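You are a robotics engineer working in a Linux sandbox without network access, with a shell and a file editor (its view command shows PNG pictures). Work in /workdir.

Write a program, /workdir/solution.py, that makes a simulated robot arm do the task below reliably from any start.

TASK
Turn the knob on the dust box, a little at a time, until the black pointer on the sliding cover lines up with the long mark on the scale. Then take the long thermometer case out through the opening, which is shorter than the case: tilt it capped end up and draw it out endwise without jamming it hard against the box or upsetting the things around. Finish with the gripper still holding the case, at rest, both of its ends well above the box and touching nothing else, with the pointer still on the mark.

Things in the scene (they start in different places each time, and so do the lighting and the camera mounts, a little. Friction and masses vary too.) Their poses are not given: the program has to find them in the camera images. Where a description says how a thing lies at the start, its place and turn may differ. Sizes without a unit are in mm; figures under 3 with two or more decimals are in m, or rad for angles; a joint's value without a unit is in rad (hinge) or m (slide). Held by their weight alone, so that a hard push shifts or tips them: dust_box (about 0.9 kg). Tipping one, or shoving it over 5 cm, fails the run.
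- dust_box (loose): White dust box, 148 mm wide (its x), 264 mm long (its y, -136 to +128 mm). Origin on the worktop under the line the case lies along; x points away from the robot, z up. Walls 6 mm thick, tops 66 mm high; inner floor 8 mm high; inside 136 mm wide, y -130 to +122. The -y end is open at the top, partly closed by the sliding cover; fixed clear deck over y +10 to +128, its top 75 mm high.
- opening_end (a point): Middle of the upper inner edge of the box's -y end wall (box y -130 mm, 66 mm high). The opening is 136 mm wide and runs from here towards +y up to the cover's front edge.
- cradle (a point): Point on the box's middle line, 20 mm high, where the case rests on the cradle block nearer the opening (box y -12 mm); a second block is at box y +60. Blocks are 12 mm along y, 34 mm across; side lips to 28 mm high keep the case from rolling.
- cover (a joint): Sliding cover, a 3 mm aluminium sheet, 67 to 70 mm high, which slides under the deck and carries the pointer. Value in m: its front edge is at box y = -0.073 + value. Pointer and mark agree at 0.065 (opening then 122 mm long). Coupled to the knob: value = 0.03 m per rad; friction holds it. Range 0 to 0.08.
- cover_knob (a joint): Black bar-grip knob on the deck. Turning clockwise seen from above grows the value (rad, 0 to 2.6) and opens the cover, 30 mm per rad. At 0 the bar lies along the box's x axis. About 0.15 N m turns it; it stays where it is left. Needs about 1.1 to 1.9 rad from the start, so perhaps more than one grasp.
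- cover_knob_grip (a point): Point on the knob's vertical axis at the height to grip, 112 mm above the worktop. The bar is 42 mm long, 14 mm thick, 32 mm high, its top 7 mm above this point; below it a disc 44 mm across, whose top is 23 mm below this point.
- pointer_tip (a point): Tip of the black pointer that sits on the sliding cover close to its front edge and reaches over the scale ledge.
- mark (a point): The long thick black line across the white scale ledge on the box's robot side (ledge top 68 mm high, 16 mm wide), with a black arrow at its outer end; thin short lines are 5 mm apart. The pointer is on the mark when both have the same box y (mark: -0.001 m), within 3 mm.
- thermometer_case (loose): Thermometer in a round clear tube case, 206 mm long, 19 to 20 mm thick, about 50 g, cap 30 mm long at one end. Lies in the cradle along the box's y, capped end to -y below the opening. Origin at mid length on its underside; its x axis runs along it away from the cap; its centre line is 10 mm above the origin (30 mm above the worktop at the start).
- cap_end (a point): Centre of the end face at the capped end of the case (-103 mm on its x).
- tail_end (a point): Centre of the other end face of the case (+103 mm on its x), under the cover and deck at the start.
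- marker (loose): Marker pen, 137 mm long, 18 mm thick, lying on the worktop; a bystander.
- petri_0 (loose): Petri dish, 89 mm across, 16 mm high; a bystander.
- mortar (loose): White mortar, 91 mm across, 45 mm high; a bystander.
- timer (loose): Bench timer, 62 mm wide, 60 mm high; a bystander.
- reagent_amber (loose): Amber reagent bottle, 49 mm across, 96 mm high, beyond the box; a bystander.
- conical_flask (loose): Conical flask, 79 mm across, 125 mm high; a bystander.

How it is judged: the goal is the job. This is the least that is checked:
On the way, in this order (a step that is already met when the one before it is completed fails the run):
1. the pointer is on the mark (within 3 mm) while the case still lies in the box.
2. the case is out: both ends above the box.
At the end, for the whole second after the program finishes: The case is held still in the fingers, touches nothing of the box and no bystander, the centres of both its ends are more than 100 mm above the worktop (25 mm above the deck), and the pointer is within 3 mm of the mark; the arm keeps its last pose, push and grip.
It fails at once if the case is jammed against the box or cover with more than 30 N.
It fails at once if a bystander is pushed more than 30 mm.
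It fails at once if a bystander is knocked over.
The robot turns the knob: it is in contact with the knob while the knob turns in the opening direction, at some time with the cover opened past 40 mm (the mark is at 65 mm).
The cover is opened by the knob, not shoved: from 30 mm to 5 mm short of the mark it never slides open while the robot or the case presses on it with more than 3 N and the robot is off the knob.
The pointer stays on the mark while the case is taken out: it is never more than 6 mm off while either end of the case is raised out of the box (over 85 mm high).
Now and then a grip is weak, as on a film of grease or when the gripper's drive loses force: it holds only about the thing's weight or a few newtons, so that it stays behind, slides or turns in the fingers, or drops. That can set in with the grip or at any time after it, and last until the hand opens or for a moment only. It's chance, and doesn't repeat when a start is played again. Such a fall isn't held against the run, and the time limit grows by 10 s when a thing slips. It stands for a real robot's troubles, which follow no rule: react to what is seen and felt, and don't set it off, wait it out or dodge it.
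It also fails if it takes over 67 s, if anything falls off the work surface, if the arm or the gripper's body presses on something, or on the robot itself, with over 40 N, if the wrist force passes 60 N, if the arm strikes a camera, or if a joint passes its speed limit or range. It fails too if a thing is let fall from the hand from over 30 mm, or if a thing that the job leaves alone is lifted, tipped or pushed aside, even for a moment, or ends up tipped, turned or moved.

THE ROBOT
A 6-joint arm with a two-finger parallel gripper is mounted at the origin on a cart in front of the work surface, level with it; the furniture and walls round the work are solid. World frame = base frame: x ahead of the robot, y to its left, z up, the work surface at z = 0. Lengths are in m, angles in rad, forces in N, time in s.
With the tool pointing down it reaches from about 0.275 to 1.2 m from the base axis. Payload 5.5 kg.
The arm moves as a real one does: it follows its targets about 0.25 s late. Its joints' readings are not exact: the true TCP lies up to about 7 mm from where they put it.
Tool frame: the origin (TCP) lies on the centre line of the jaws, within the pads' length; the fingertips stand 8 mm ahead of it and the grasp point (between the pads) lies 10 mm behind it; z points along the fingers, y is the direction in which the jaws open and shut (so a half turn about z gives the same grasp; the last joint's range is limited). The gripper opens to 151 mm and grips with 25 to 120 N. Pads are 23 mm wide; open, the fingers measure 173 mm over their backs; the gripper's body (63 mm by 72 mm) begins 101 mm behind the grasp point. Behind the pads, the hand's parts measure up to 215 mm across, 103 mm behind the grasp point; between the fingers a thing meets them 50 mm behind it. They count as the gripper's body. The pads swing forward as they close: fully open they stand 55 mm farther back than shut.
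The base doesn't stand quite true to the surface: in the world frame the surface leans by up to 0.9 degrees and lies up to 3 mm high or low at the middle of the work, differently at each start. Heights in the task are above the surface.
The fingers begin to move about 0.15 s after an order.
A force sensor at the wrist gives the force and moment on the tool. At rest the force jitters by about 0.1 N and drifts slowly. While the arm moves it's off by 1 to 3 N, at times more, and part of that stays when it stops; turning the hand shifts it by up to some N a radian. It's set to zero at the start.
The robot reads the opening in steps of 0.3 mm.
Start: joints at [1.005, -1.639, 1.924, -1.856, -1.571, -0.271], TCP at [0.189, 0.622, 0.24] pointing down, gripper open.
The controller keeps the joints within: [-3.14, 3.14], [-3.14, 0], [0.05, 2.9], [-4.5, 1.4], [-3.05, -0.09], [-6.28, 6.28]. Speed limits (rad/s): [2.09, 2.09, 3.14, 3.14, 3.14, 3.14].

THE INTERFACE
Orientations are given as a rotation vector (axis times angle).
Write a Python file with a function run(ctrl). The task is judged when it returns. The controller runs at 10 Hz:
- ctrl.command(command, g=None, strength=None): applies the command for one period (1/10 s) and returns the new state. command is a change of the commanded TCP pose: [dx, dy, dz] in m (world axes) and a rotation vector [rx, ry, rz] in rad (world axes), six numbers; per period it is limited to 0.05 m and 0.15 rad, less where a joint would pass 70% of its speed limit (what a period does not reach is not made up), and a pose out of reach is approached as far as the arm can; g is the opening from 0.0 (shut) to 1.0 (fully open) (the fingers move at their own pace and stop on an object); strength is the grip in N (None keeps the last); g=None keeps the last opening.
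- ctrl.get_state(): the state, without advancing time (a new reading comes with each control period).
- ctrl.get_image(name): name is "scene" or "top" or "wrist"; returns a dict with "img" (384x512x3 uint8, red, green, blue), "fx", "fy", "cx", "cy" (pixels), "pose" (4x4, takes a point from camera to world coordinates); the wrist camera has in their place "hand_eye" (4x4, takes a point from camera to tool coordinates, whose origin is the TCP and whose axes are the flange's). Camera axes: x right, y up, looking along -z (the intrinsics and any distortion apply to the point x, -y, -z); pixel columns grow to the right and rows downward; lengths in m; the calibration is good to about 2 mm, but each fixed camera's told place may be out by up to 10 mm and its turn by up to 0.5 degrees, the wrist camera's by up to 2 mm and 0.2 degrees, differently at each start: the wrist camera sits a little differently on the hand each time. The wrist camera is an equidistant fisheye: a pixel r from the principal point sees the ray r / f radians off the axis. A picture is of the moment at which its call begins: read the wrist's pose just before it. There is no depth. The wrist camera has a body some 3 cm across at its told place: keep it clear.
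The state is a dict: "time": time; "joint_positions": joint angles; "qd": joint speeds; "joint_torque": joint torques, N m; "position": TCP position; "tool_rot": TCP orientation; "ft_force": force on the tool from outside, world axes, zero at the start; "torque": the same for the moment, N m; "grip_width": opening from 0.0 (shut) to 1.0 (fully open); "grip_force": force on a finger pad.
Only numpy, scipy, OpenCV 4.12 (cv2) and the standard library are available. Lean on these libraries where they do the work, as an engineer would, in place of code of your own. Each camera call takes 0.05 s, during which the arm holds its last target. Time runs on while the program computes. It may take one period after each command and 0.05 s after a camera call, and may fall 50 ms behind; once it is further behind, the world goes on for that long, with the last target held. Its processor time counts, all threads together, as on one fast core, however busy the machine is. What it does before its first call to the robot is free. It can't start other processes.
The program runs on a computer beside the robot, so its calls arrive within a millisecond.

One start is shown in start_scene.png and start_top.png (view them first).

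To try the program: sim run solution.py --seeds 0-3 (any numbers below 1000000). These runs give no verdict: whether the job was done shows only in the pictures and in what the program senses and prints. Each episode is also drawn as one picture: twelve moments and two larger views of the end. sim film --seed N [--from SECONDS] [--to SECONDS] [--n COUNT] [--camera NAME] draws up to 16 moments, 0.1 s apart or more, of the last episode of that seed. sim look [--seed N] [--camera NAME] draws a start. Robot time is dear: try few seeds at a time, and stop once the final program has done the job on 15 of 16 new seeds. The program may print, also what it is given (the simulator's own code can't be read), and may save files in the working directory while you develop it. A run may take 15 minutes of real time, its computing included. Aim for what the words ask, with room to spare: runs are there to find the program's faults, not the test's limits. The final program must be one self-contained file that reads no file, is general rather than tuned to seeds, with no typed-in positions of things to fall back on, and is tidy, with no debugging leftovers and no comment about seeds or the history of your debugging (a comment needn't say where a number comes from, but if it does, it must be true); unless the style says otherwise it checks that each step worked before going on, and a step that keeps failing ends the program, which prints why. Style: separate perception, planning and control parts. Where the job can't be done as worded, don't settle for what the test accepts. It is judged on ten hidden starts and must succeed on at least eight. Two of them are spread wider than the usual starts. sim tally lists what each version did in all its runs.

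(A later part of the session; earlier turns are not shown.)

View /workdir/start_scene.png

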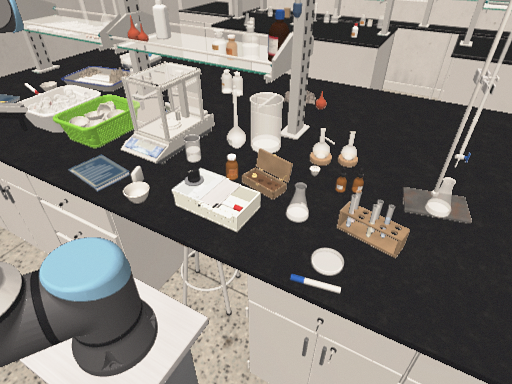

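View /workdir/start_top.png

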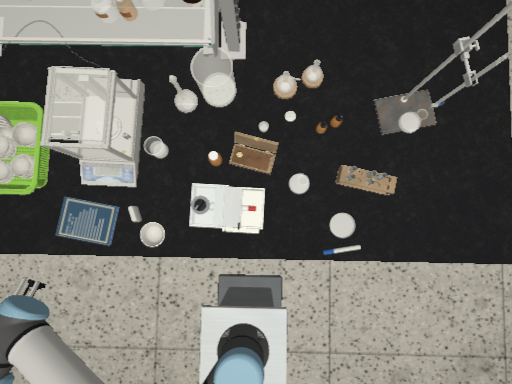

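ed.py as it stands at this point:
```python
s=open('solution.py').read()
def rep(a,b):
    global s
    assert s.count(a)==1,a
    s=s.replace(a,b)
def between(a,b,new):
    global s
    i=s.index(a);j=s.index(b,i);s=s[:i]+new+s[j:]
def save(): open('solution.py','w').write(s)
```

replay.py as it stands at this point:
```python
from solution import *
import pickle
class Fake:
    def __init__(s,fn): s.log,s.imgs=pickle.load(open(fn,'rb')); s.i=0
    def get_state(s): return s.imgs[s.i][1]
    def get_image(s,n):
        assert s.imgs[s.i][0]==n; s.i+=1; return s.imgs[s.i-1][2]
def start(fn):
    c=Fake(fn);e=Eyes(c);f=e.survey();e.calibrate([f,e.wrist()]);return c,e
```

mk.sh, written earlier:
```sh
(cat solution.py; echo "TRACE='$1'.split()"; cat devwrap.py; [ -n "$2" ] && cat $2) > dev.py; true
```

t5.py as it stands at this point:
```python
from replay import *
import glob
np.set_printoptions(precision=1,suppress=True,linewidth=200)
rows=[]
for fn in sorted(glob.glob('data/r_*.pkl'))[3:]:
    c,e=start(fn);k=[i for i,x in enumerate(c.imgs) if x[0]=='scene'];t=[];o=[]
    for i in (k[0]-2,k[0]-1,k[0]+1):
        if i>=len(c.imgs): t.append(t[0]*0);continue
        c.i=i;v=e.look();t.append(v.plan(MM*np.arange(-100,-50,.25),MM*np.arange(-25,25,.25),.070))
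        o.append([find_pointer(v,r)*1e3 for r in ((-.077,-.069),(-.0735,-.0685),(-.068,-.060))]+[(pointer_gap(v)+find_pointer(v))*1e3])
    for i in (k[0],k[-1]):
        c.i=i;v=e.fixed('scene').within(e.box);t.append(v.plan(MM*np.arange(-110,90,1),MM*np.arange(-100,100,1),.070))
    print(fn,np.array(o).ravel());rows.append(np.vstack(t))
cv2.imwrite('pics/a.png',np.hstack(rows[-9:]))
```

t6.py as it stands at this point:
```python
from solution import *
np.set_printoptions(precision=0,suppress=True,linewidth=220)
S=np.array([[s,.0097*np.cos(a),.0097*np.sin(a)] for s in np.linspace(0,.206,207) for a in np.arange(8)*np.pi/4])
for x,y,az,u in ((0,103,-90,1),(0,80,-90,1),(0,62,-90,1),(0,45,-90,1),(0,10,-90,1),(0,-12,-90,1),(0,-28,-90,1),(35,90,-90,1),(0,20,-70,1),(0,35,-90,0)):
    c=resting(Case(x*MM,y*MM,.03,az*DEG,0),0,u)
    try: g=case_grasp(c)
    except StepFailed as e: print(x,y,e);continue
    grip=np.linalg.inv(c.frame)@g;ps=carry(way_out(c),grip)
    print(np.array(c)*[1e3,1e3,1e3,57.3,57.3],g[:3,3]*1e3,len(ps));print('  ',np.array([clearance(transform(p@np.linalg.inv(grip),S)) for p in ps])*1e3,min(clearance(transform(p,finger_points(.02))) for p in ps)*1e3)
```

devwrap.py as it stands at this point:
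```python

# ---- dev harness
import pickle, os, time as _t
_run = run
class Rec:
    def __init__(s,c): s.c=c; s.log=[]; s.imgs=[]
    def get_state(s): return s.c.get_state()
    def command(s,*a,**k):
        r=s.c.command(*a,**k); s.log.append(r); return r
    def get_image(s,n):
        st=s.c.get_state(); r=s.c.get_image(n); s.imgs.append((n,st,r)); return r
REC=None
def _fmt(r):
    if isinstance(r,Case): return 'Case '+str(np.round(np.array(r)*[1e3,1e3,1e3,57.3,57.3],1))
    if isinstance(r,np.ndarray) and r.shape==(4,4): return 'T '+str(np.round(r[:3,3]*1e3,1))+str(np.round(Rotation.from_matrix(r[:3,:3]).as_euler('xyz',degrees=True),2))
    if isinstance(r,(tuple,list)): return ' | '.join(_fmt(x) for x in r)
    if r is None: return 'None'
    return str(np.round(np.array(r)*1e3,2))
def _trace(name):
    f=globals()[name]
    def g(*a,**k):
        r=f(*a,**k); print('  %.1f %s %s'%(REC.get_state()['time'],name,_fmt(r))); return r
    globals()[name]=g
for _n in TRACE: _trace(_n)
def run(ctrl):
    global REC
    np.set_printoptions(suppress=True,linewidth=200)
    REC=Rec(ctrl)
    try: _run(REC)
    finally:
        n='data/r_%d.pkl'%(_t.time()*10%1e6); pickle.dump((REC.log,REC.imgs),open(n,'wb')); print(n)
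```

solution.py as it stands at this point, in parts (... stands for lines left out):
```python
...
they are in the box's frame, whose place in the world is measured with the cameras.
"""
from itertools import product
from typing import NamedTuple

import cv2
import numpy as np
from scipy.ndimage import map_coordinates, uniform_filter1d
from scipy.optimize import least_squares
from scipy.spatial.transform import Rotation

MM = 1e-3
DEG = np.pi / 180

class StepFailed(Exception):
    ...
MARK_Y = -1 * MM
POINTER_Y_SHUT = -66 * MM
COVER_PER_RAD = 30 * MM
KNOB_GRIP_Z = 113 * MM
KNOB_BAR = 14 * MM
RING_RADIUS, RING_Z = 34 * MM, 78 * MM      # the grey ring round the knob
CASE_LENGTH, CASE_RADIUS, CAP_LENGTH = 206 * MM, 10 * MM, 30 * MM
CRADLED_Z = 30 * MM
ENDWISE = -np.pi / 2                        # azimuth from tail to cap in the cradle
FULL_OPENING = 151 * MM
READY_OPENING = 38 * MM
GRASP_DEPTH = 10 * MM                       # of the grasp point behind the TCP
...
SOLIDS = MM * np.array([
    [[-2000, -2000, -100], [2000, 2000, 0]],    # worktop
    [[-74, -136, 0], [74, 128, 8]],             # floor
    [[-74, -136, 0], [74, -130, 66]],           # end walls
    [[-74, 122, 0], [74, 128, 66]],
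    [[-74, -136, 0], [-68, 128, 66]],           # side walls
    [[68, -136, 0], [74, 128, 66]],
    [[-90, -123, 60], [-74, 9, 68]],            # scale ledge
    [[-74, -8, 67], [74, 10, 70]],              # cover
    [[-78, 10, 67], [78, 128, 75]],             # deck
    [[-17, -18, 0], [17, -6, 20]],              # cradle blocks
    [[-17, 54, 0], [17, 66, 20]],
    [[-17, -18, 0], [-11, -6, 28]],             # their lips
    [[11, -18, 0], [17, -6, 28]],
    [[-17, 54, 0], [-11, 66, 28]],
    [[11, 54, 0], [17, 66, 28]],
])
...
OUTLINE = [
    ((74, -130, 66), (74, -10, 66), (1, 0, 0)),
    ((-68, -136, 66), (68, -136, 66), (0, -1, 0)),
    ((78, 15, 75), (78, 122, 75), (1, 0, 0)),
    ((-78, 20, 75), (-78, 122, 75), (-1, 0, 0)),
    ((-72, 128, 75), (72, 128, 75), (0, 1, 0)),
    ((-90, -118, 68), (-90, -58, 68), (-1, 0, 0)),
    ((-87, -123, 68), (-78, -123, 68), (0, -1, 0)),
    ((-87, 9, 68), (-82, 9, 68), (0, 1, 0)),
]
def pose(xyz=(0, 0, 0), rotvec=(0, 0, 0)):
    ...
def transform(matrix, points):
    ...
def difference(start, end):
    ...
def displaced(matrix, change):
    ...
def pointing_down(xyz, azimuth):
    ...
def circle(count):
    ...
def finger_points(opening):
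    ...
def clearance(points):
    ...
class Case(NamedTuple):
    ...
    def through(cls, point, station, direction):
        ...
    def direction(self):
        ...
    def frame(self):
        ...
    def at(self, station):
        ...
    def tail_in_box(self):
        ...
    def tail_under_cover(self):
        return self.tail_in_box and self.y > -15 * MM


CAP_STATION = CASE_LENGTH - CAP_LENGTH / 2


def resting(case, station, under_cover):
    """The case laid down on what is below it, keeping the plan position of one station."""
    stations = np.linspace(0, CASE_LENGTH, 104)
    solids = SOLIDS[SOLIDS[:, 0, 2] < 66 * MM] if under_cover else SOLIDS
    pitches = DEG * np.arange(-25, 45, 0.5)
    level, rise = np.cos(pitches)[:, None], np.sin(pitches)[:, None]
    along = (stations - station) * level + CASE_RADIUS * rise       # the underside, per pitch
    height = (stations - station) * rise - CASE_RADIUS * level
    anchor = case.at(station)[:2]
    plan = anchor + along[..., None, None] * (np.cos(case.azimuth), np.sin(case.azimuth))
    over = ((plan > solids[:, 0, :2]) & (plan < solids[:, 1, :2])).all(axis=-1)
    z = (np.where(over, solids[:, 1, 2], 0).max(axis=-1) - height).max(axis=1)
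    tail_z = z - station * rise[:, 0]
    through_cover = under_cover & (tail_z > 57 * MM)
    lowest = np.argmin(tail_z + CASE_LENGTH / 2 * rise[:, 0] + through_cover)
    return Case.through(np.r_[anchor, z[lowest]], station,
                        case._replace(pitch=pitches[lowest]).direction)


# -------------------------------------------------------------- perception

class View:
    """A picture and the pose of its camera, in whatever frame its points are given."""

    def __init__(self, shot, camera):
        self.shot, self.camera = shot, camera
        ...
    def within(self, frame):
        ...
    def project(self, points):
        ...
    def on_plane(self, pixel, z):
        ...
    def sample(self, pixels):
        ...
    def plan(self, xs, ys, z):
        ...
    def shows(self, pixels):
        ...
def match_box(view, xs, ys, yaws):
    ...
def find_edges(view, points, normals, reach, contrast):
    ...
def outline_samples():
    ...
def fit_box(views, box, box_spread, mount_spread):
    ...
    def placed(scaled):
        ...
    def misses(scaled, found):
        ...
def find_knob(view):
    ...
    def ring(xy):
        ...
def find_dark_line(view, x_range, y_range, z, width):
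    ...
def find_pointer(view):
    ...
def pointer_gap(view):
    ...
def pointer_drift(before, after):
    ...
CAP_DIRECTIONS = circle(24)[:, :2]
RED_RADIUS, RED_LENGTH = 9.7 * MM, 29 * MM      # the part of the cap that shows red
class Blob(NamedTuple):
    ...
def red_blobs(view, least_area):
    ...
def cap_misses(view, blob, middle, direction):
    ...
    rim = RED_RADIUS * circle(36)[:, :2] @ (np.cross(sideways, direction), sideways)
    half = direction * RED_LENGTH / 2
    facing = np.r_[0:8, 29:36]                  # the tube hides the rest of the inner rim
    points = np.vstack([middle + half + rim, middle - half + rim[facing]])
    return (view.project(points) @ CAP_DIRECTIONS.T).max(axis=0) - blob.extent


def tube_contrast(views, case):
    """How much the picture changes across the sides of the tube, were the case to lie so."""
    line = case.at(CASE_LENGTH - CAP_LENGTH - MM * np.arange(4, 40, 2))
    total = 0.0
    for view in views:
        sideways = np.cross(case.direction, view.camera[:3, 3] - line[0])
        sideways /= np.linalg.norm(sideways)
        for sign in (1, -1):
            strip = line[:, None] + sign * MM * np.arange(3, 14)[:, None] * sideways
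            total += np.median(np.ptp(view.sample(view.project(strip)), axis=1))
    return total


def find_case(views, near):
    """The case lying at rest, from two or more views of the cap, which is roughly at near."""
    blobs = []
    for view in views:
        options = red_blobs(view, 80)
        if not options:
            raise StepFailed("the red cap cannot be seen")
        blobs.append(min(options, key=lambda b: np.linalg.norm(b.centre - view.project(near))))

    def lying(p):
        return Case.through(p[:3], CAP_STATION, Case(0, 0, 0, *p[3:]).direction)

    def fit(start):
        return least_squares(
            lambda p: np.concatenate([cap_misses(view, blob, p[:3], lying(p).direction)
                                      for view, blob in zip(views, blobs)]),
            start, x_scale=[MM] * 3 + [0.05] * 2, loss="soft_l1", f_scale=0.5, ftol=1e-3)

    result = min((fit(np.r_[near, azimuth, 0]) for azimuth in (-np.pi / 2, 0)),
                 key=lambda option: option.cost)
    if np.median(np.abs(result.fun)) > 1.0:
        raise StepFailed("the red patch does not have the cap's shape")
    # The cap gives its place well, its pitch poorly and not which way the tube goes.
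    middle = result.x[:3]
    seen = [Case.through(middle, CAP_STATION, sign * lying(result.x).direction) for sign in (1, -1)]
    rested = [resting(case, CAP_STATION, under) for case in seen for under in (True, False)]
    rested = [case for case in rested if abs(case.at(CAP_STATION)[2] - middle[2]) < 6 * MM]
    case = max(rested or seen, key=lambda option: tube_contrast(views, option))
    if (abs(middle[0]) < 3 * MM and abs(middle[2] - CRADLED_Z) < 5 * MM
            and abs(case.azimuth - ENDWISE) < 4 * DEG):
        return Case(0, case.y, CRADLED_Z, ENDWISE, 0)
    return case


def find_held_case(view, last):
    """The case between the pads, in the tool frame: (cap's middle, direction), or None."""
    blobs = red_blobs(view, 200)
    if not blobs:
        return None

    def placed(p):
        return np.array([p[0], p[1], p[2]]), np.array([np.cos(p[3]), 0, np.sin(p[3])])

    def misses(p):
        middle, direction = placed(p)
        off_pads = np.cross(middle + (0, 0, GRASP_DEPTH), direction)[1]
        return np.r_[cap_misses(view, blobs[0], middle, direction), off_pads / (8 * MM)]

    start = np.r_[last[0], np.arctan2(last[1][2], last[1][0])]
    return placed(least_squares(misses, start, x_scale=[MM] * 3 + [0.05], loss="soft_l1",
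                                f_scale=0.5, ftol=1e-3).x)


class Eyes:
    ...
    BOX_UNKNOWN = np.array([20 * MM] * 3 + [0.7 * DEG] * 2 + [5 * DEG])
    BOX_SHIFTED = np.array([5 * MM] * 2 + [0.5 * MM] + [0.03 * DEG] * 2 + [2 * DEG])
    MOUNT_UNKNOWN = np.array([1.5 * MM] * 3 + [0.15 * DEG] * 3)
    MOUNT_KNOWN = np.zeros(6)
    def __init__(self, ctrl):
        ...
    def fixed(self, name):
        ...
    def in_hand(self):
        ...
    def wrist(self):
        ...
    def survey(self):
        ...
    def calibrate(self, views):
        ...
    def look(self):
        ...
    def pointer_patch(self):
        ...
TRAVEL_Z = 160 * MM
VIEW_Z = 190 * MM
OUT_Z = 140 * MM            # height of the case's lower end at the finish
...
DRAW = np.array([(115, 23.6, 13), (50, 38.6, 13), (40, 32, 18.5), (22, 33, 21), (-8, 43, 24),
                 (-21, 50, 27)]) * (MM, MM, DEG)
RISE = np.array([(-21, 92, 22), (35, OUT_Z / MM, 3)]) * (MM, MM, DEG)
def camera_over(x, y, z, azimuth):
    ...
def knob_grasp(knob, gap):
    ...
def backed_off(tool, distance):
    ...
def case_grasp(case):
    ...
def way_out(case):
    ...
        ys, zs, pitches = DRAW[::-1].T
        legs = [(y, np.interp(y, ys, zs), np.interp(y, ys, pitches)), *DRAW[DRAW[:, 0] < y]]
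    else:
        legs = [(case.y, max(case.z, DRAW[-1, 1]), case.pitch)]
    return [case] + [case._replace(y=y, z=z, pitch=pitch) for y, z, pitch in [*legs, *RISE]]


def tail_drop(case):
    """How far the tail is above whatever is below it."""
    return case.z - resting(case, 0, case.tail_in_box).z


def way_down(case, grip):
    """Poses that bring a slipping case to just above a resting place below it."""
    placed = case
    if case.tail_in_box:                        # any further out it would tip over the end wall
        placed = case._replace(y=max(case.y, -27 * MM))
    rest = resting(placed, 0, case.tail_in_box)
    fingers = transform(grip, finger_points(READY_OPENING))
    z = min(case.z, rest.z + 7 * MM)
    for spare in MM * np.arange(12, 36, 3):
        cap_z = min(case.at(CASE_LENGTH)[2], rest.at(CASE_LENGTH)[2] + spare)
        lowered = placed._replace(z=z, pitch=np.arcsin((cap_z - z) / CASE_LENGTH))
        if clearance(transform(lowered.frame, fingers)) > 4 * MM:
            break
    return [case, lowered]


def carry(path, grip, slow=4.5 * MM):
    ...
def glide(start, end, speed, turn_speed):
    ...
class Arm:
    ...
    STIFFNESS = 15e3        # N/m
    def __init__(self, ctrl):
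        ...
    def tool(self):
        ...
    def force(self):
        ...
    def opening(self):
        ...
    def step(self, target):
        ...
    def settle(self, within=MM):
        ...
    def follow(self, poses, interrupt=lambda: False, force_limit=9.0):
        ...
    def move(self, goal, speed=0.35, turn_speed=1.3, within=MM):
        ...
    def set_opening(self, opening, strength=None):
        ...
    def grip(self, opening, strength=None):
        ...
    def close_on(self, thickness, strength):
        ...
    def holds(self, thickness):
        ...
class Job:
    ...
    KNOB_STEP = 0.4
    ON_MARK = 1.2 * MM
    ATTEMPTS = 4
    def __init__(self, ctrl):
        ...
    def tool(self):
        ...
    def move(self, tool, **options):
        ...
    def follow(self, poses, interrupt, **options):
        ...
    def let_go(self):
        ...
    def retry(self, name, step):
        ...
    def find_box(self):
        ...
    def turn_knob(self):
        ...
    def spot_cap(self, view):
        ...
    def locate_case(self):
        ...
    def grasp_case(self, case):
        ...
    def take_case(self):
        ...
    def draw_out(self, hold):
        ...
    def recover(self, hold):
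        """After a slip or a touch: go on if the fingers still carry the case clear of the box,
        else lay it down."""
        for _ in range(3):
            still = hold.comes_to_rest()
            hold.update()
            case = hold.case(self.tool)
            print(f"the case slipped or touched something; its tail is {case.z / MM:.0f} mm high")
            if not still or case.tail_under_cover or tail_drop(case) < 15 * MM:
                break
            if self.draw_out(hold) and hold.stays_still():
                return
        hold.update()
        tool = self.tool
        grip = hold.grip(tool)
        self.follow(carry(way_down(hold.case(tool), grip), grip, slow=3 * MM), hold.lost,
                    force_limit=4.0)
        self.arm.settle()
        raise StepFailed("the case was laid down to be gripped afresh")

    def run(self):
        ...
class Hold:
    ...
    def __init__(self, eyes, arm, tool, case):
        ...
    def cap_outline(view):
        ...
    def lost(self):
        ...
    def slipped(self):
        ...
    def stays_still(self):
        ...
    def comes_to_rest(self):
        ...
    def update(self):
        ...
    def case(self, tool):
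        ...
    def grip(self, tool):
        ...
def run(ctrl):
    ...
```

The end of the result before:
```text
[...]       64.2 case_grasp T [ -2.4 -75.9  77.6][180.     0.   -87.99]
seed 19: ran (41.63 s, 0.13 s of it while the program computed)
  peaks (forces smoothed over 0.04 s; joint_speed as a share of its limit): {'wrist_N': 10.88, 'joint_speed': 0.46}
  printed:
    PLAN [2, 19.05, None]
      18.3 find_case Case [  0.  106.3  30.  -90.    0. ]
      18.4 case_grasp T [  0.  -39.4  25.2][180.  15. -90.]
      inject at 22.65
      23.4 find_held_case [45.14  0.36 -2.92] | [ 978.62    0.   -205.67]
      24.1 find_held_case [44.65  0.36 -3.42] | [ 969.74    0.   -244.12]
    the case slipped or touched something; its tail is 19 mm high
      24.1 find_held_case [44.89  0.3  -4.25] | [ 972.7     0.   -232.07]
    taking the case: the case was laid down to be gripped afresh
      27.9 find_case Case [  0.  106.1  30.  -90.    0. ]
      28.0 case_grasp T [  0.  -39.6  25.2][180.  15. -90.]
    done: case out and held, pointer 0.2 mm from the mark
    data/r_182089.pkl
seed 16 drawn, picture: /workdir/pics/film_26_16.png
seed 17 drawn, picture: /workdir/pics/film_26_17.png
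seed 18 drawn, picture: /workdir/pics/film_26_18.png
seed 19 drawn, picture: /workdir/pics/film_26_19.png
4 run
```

```bash
cd /workdir; sim film --seed 18 --from 28 --to 52 --n 16 --camera wrist; ls -la data | tail -8
```

```text
picture: /workdir/pics/part_1_18.png
-rw-r--r-- 1 agent agent 37345179 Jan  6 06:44 r_178575.pkl
-rw-r--r-- 1 agent agent 37927266 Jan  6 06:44 r_178721.pkl
-rw-r--r-- 1 agent agent 46249965 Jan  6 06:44 r_178952.pkl
-rw-r--r-- 1 agent agent 45068739 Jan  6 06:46 r_179938.pkl
-rw-r--r-- 1 agent agent 48618429 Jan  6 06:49 r_181994.pkl
-rw-r--r-- 1 agent agent 46249965 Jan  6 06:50 r_182089.pkl
-rw-r--r-- 1 agent agent 49271175 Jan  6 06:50 r_182094.pkl
-rw-r--r-- 1 agent agent 67108864 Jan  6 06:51 r_182703.pkl
```

View /workdir/pics/part_1_18.png

View /workdir/pics/film_26_18.png

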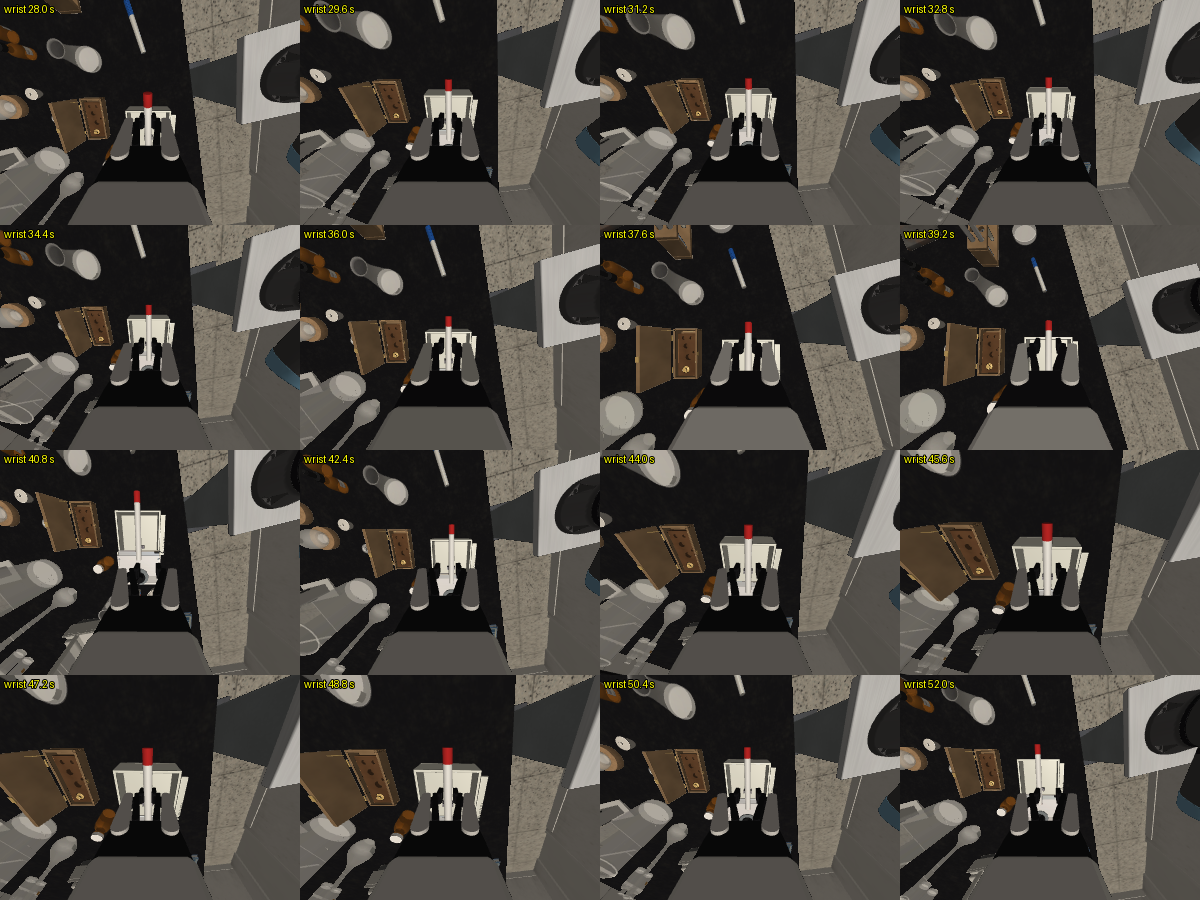

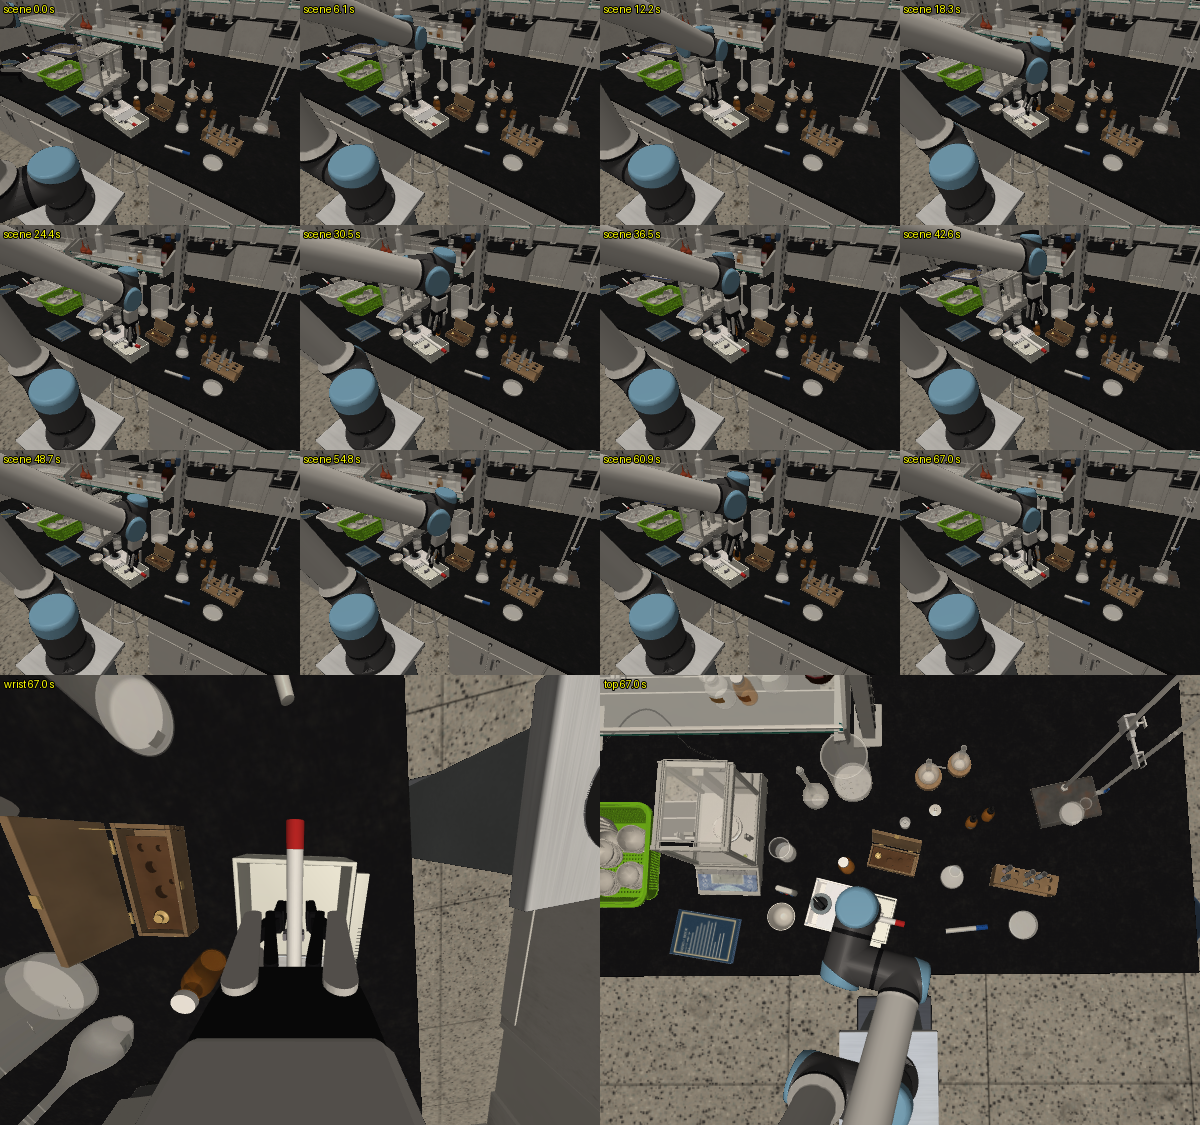

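```bash
cd /workdir; rm data/r_182703.pkl; python3 - <<'E'
from ed import *
between('def resting','# -------------------------------------------------------------- perception','''def resting_poses(case, station, under_cover):
    """The ways the case can rest with its azimuth and the plan position of one station kept."""
    stations = np.linspace(0, CASE_LENGTH, 104)
    solids = SOLIDS[SOLIDS[:, 0, 2] < 66 * MM] if under_cover else SOLIDS
    pitches = DEG * np.arange(-35, 50, 0.5)
    level, rise = np.cos(pitches)[:, None], np.sin(pitches)[:, None]
    along = (stations - station) * level + CASE_RADIUS * rise       # the underside, per pitch
    height = (stations - station) * rise - CASE_RADIUS * level
    anchor = case.at(station)[:2]
    plan = anchor + along[..., None, None] * (np.cos(case.azimuth), np.sin(case.azimuth))
    over = ((plan > solids[:, 0, :2]) & (plan < solids[:, 1, :2])).all(axis=-1)
    z = (np.where(over, solids[:, 1, 2], 0).max(axis=-1) - height).max(axis=1)
    middle_z = z + (CASE_LENGTH / 2 - station) * rise[:, 0]
    return [Case.through(np.r_[anchor, z[i]], station, case._replace(pitch=pitches[i]).direction)
            for i in np.flatnonzero(middle_z == minimum_filter1d(middle_z, 17))]


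''')
rep("import map_coordinates, uniform","import map_coordinates, minimum_filter1d, uniform")
between('def tube_contrast','def find_case','''def tube_evidence(views, case):
    """How strong the edges are where the tube's sides would show, were the case to lie so."""
    line = case.at(CASE_LENGTH - CAP_LENGTH - MM * np.arange(4, 110, 2))
    total = 0.0
    for view in views:
        sideways = np.cross(case.direction, view.camera[:3, 3] - line[0])
        across = MM * np.outer((-11, -8.5, -5, 5, 8.5, 11), sideways / np.linalg.norm(sideways))
        shade = view.sample(view.project(line[:, None] + across))
        total += np.minimum(np.minimum(np.ptp(shade[:, :3], axis=1), np.ptp(shade[:, 3:], axis=1)),
                            25).mean()
    return total


''')
between("    # The cap gives its place well","    if (abs(middle[0])",'''    # The cap gives its place well, its pitch poorly, and not which way the tube goes.
    middle, direction = result.x[:3], lying(result.x).direction
    seen = [Case.through(middle, CAP_STATION, sign * direction) for sign in (1, -1)]
    rested = [rest for case, under_cover in product(seen, (True, False))
              for rest in resting_poses(case, CAP_STATION, under_cover)
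              if abs(rest.at(CAP_STATION)[2] - middle[2]) < 6 * MM]
    case = max((Case.through(option.at(CAP_STATION), CAP_STATION,
                             option._replace(azimuth=option.azimuth + turn).direction)
                for option, turn in product(rested or seen, DEG * np.arange(-3, 3.1, 0.5))),
               key=lambda option: tube_evidence(views, option))
''')
between('def tail_drop','def way_down','''def rest_below(case):
    """How the case would rest if lowered with its tail going straight down."""
    rests = resting_poses(case, 0, case.tail_in_box)
    return min(rests, key=lambda rest: abs(rest.pitch - case.pitch))


''')
rep("rest = resting(placed, 0, case.tail_in_box)","rest = rest_below(placed)")
rep("tail_drop(case) < 15 * MM","case.z - rest_below(case).z < 15 * MM")
# a case that has left the pads counts as dropped even if the fingers have not shut
rep('''    return placed(least_squares(misses, start, x_scale=[MM] * 3 + [0.05], loss="soft_l1",
                                f_scale=0.5, ftol=1e-3).x)
''','''    best = least_squares(misses, start, x_scale=[MM] * 3 + [0.05], loss="soft_l1", f_scale=0.5,
                         ftol=1e-3).x
    return placed(best) if best[2] < 20 * MM else None
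''')
save()
E
sed -i 's/resting(Case(x\*MM,y\*MM,.03,az\*DEG,0),0,u)/rest_below(Case(x*MM,y*MM,.03 if u else .1,az*DEG,(13 if u else 0)*DEG))/' t6.py; python3 t6.py | grep '^\['
cat > t7.py <<'E'
from replay import *
import solution as S, glob,sys,time
np.set_printoptions(precision=1,suppress=True,linewidth=200)
te=S.tube_evidence;L={}
def g(v,c):
    r=te(v,c);k=(round(c.pitch/DEG),int(np.sin(c.azimuth)>0));L[k]=max(L.get(k,0),round(r,1));return r
S.tube_evidence=g
for fn in sys.argv[1:] or sorted(glob.glob('data/r_*.pkl'))[9:]:
    c,e=start(fn);I=c.imgs
    for i in range(2,len(I)-1):
        if I[i][0]=='wrist' and I[i][1]['grip_width']>.24 and I[i][1]['position'][2]>.185 and I[i][1]['time']>12:
            c.i=i
            if I[i-1][0]!='wrist' or I[i-1][1]['position'][2]<.185 or I[i-1][1]['grip_width']<.24 or I[i][1]['time']-I[i-1][1]['time']>4:
                if I[i-1][0]!='top':
                    try: e.look()
                    except StepFailed: pass
                    vs=[]
            c.i=i;vs.append(e.wrist().within(e.box))
            if len(vs)>=2 and (I[i+1][1]['time']-I[i][1]['time']>2.5):
                cap=vs[-2].on_plane(red_blobs(vs[-2],80)[0].centre,.04);L.clear();t=time.time()
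                k=find_case(vs[-2:],cap);print(fn,round(I[i][1]['time']),np.array(k)*[1e3,1e3,1e3,57.3,57.3],{a:float(b) for a,b in L.items()},round(time.time()-t,2))
E
python3 t7.py
```

```text
[  0. 103.  30. -90.   0.] [  0. -39.  25.] 48
[  0.  80.  40. -90.  -6.] [  0. -37.  24.] 48
[  0.  62.  30. -90.  14.] [  0. -38.  49.] 29
[  0.  45.  18. -90.  19.] [  0. -53.  45.] 25
[  0.  10.  24. -90.  21.] [  0. -86.  56.] 17
[  0. -12.  30. -90.  22.] [   0. -108.   63.] 16
[  0. -28.  76. -90.   0.] [   0. -155.   71.] 7
[  0.  20.  29. -70.  17.] [ 46. -98.  62.] 19
[  0.  35.  86. -90.  -4.] [  0. -68.  75.] 7
data/r_174846.pkl 18 [  0.   98.1  30.  -90.    0. ] {(0, 0): 35.599998474121094, (-33, 0): 31.700000762939453} 0.61
data/r_174846.pkl 34 [   6.  -149.4   10.   -89.8    0. ] {(0, 0): 50.0, (0, 1): 5.5} 1.15
data/r_175067.pkl 19 [  0. 102.  30. -90.   0.] {(0, 0): 34.400001525878906, (-35, 0): 33.20000076293945} 0.6
data/r_175067.pkl 30 [  0.   93.7  30.  -90.    0. ] {(0, 0): 38.29999923706055, (-32, 0): 36.20000076293945} 0.61
data/r_175122.pkl 19 [  0. 109.  30. -90.   0.] {(0, 0): 29.200000762939453, (-35, 0): 24.399999618530273} 0.57
data/r_175122.pkl 32 [  0.7  48.7  18.  -90.2  18. ] {(18, 0): 48.599998474121094, (-4, 0): 33.099998474121094, (21, 1): 2.0999999046325684} 1.25
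data/r_178561.pkl 18 [  0.  104.2  30.  -90.    0. ] {(0, 0): 31.799999237060547, (-35, 0): 30.200000762939453} 0.64
data/r_178575.pkl 18 [  0.  102.4  30.  -90.    0. ] {(0, 0): 33.5} 0.5
data/r_178721.pkl 16 [  0. 109.  30. -90.   0.] {(0, 0): 29.700000762939453, (-35, 0): 25.100000381469727} 0.78
data/r_178952.pkl 17 [  0.  105.4  30.  -90.    0. ] {(0, 0): 32.0, (-35, 0): 30.5} 0.8
data/r_178952.pkl 33 [  1.6 -18.   20.5 -90.5  26.5] {(26, 0): 50.0} 0.89
data/r_179938.pkl 18 [  0.   98.4  30.  -90.    0. ] {(0, 0): 34.20000076293945} 0.53
data/r_179938.pkl 35 [  4.2  32.   86.3 -91.7  -3.5] {(-4, 0): 47.099998474121094} 0.62
data/r_181994.pkl 19 [  0.   96.6  30.  -90.    0. ] {(0, 0): 36.29999923706055} 0.39
data/r_181994.pkl 35 [  0.4 -18.1  20.5 -90.2  26.5] {(26, 0): 49.900001525878906} 0.69
data/r_182089.pkl 18 [  0.  106.3  30.  -90.    0. ] {(0, 0): 31.700000762939453, (-35, 0): 31.100000381469727} 0.56
data/r_182089.pkl 28 [  0.  106.1  30.  -90.    0. ] {(0, 0): 31.899999618530273, (-35, 0): 31.200000762939453} 0.73
data/r_182094.pkl 18 [  0. 102.  30. -90.   0.] {(0, 0): 33.599998474121094, (-35, 0): 27.0} 0.58
data/r_182094.pkl 31 [ -0.4  41.4  17.5 -90.   19. ] {(19, 0): 49.900001525878906, (-4, 0): 35.599998474121094, (20, 1): 2.9000000953674316} 1.24
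data/r_182094.pkl 39 [ -0.5  41.2  17.5 -90.   19. ] {(19, 0): 49.79999923706055, (-4, 0): 35.900001525878906, (20, 1): 3.0999999046325684} 1.09
data/r_182094.pkl 46 [ -0.8  41.2  17.5 -89.9  19. ] {(19, 0): 49.79999923706055, (-4, 0): 35.599998474121094, (20, 1): 3.0999999046325684} 1.12
```

```bash
cd /workdir; python3 - <<'E'
from ed import *
between("    rested = [rest for case","    if (abs(middle[0])",'''    rested = [rest for case, under_cover in product(seen, (True, False))
              for rest in resting_poses(case, CAP_STATION, under_cover)
              if abs(rest.at(CAP_STATION)[2] - middle[2]) < 6 * MM
              and abs(rest.pitch - case.pitch) < 25 * DEG
              and clearance(rest.at(MM * np.arange(10, 200, 2))) > 3 * MM]
    case = max(rested or seen, key=lambda option: tube_evidence(views, option))
''')
rep("key=lambda rest: abs(rest.pitch - case.pitch))","key=lambda rest: (rest.z > case.z + 15 * MM, abs(rest.pitch - case.pitch)))")
save()
E
python3 t6.py | grep '^\[' | sed -n 7p; python3 t7.py
sed -i 's/s.imgs.append((n,st,r)); return r/s.k=getattr(s,"k",0)+1; (st["grip_force"]<45 or n!="wrist" or s.k%4==0) and len(s.imgs)<100 and s.imgs.append((n,st,r)); return r/' devwrap.py
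echo '[[47,19.05,null],[43,18.9,null],[15,18.9,null],[33,18.9,null]]' > inj.json; rm -f data/lock*; bash mk.sh "find_case case_grasp find_held_case" inj.py; sim run dev.py --seeds 20-23
```

```text
[  0. -28.  17. -90.  31.] [   0. -141.   78.] 14
data/r_174846.pkl 18 [  0.   98.2  30.  -90.    0. ] {(0, 0): 35.5} 0.24
data/r_174846.pkl 34 [   2.7 -149.4   10.   -88.8    0. ] {(0, 0): 50.0, (0, 1): 5.199999809265137} 0.36
data/r_175067.pkl 19 [  0. 102.  30. -90.   0.] {(0, 0): 34.400001525878906} 0.16
data/r_175067.pkl 30 [  0.   93.7  30.  -90.    0. ] {(0, 0): 38.29999923706055, (-32, 0): 35.099998474121094} 0.18
data/r_175122.pkl 19 [  0. 109.  30. -90.   0.] {(0, 0): 29.200000762939453} 0.14
data/r_175122.pkl 32 [ -0.9  48.7  18.  -89.7  18. ] {(18, 0): 46.400001525878906} 0.19
data/r_178561.pkl 18 [  0.  104.2  30.  -90.    0. ] {(0, 0): 31.799999237060547} 0.15
data/r_178575.pkl 18 [  0.  102.4  30.  -90.    0. ] {(0, 0): 33.400001525878906} 0.23
data/r_178721.pkl 16 [  0. 109.  30. -90.   0.] {(0, 0): 29.100000381469727} 0.17
data/r_178952.pkl 17 [  0.  105.4  30.  -90.    0. ] {(0, 0): 32.0} 0.23
data/r_178952.pkl 33 [  1.6 -18.   20.5 -90.5  26.5] {(26, 0): 50.0} 0.32
data/r_179938.pkl 18 [  0.   98.4  30.  -90.    0. ] {(0, 0): 34.20000076293945} 0.24
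data/r_179938.pkl 35 [  4.2  32.   86.3 -91.7  -3.5] {(-4, 0): 47.099998474121094} 0.26
data/r_181994.pkl 19 [  0.   96.6  30.  -90.    0. ] {(0, 0): 36.29999923706055} 0.16
data/r_181994.pkl 35 [  0.4 -18.1  20.5 -90.2  26.5] {(26, 0): 49.900001525878906} 0.22
data/r_182089.pkl 18 [  0.  106.3  30.  -90.    0. ] {(0, 0): 31.700000762939453} 0.15
data/r_182089.pkl 28 [  0.  106.1  30.  -90.    0. ] {(0, 0): 31.700000762939453} 0.17
data/r_182094.pkl 18 [  0. 102.  30. -90.   0.] {(0, 0): 33.599998474121094} 0.17
data/r_182094.pkl 31 [ -0.4  41.4  17.5 -90.   19. ] {(19, 0): 49.900001525878906} 0.19
data/r_182094.pkl 39 [ -0.5  41.2  17.5 -90.   19. ] {(19, 0): 49.79999923706055, (-4, 0): 35.29999923706055} 0.2
data/r_182094.pkl 46 [ -0.8  41.2  17.5 -89.9  19. ] {(19, 0): 49.79999923706055, (-4, 0): 35.0} 0.21
seed 20: ran (33.07 s, 0.07 s of it while the program computed)
  peaks (forces smoothed over 0.04 s; joint_speed as a share of its limit): {'wrist_N': 9.4, 'joint_speed': 0.52}
  printed:
    PLAN [43, 18.9, None]
      18.0 find_case Case [  0.   97.6  30.  -90.    0. ]
      18.0 case_grasp T [  0.  -40.2  25.2][180.  15. -90.]
      inject at 28.475
      29.3 find_held_case [ 44.74   0.77 -34.88] | [ 831.45    0.   -555.59]
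      30.0 find_held_case [ 45.5    0.85 -35.77] | [ 826.49    0.   -562.95]
    the case slipped or touched something; its tail is 80 mm high
    done: case out and held, pointer 0.2 mm from the mark
    data/r_185383.pkl
seed 21: ran (40.13 s, 0.12 s of it while the program computed)
  peaks (forces smoothed over 0.04 s; joint_speed as a share of its limit): {'wrist_N': 9.82, 'joint_speed': 0.51}
  printed:
    PLAN [47, 19.05, None]
      16.8 find_case Case [  0.  110.1  30.  -90.    0. ]
      16.9 case_grasp T [  0.  -39.6  25.2][180.  15. -90.]
      inject at 27.925
      28.7 find_held_case None
    taking the case: the case dropped out of the fingers
      33.4 find_case Case [  5.    6.2  80.9 -91.2  -2. ]
      33.4 case_grasp T [  3.  -96.7  72.4][-180.      0.    -91.17]
    done: case out and held, pointer 0.3 mm from the mark
    data/r_185556.pkl
seed 22: ran (41.58 s, 0.13 s of it while the program computed)
  peaks (forces smoothed over 0.04 s; joint_speed as a share of its limit): {'wrist_N': 9.26, 'joint_speed': 0.56}
  printed:
    PLAN [15, 18.9, None]
      18.7 find_case Case [  0. 110.  30. -90.   0.]
      18.8 case_grasp T [  0.  -39.7  25.2][180.  15. -90.]
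      inject at 25.0333
      27.2 find_held_case [ 37.89   0.14 -21.92] | [ 906.6    0.  -422. ]
      27.8 find_held_case [ 37.84   0.14 -21.84] | [ 904.99    0.   -425.43]
    the case slipped or touched something; its tail is 12 mm high
      27.8 find_held_case [ 37.75   0.12 -21.39] | [ 912.21    0.   -409.73]
    taking the case: the case was laid down to be gripped afresh
      31.7 find_case Case [ -2.   46.6  17.5 -89.4  18.5]
      31.7 case_grasp T [ -1.  -51.1  45.2][180.     0.   -89.37]
    done: case out and held, pointer 0.3 mm from the mark
    data/r_185656.pkl
seed 23: ran (42.45 s)
  peaks (forces smoothed over 0.04 s; joint_speed as a share of its limit): {'wrist_N': 9.5, 'joint_speed': 0.47}
  printed:
    PLAN [33, 18.9, None]
      17.1 find_case Case [  0.  108.4  30.  -90.    0. ]
      17.1 case_grasp T [  0.  -37.3  25.2][180.  15. -90.]
      inject at 26.0
      26.8 find_held_case [ 43.98   0.14 -22.41] | [ 942.14    0.   -335.23]
      27.5 find_held_case [ 43.94   0.14 -22.37] | [ 942.41    0.   -334.46]
    the case slipped or touched something; its tail is 30 mm high
      27.6 find_held_case [ 43.95   0.14 -22.39] | [ 943.04    0.   -332.67]
    taking the case: the case was laid down to be gripped afresh
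      31.9 find_case Case [ -0.2  52.2  17.5 -90.1  18. ]
      31.9 case_grasp T [ -0.4 -45.8  44.3][-180.      0.    -90.13]
    done: case out and held, pointer 0.1 mm from the mark
    data/r_185693.pkl
seed 20 drawn, picture: /workdir/pics/film_30_20.png
seed 21 drawn, picture: /workdir/pics/film_30_21.png
seed 22 drawn, picture: /workdir/pics/film_30_22.png
seed 23 drawn, picture: /workdir/pics/film_30_23.png
4 run
```

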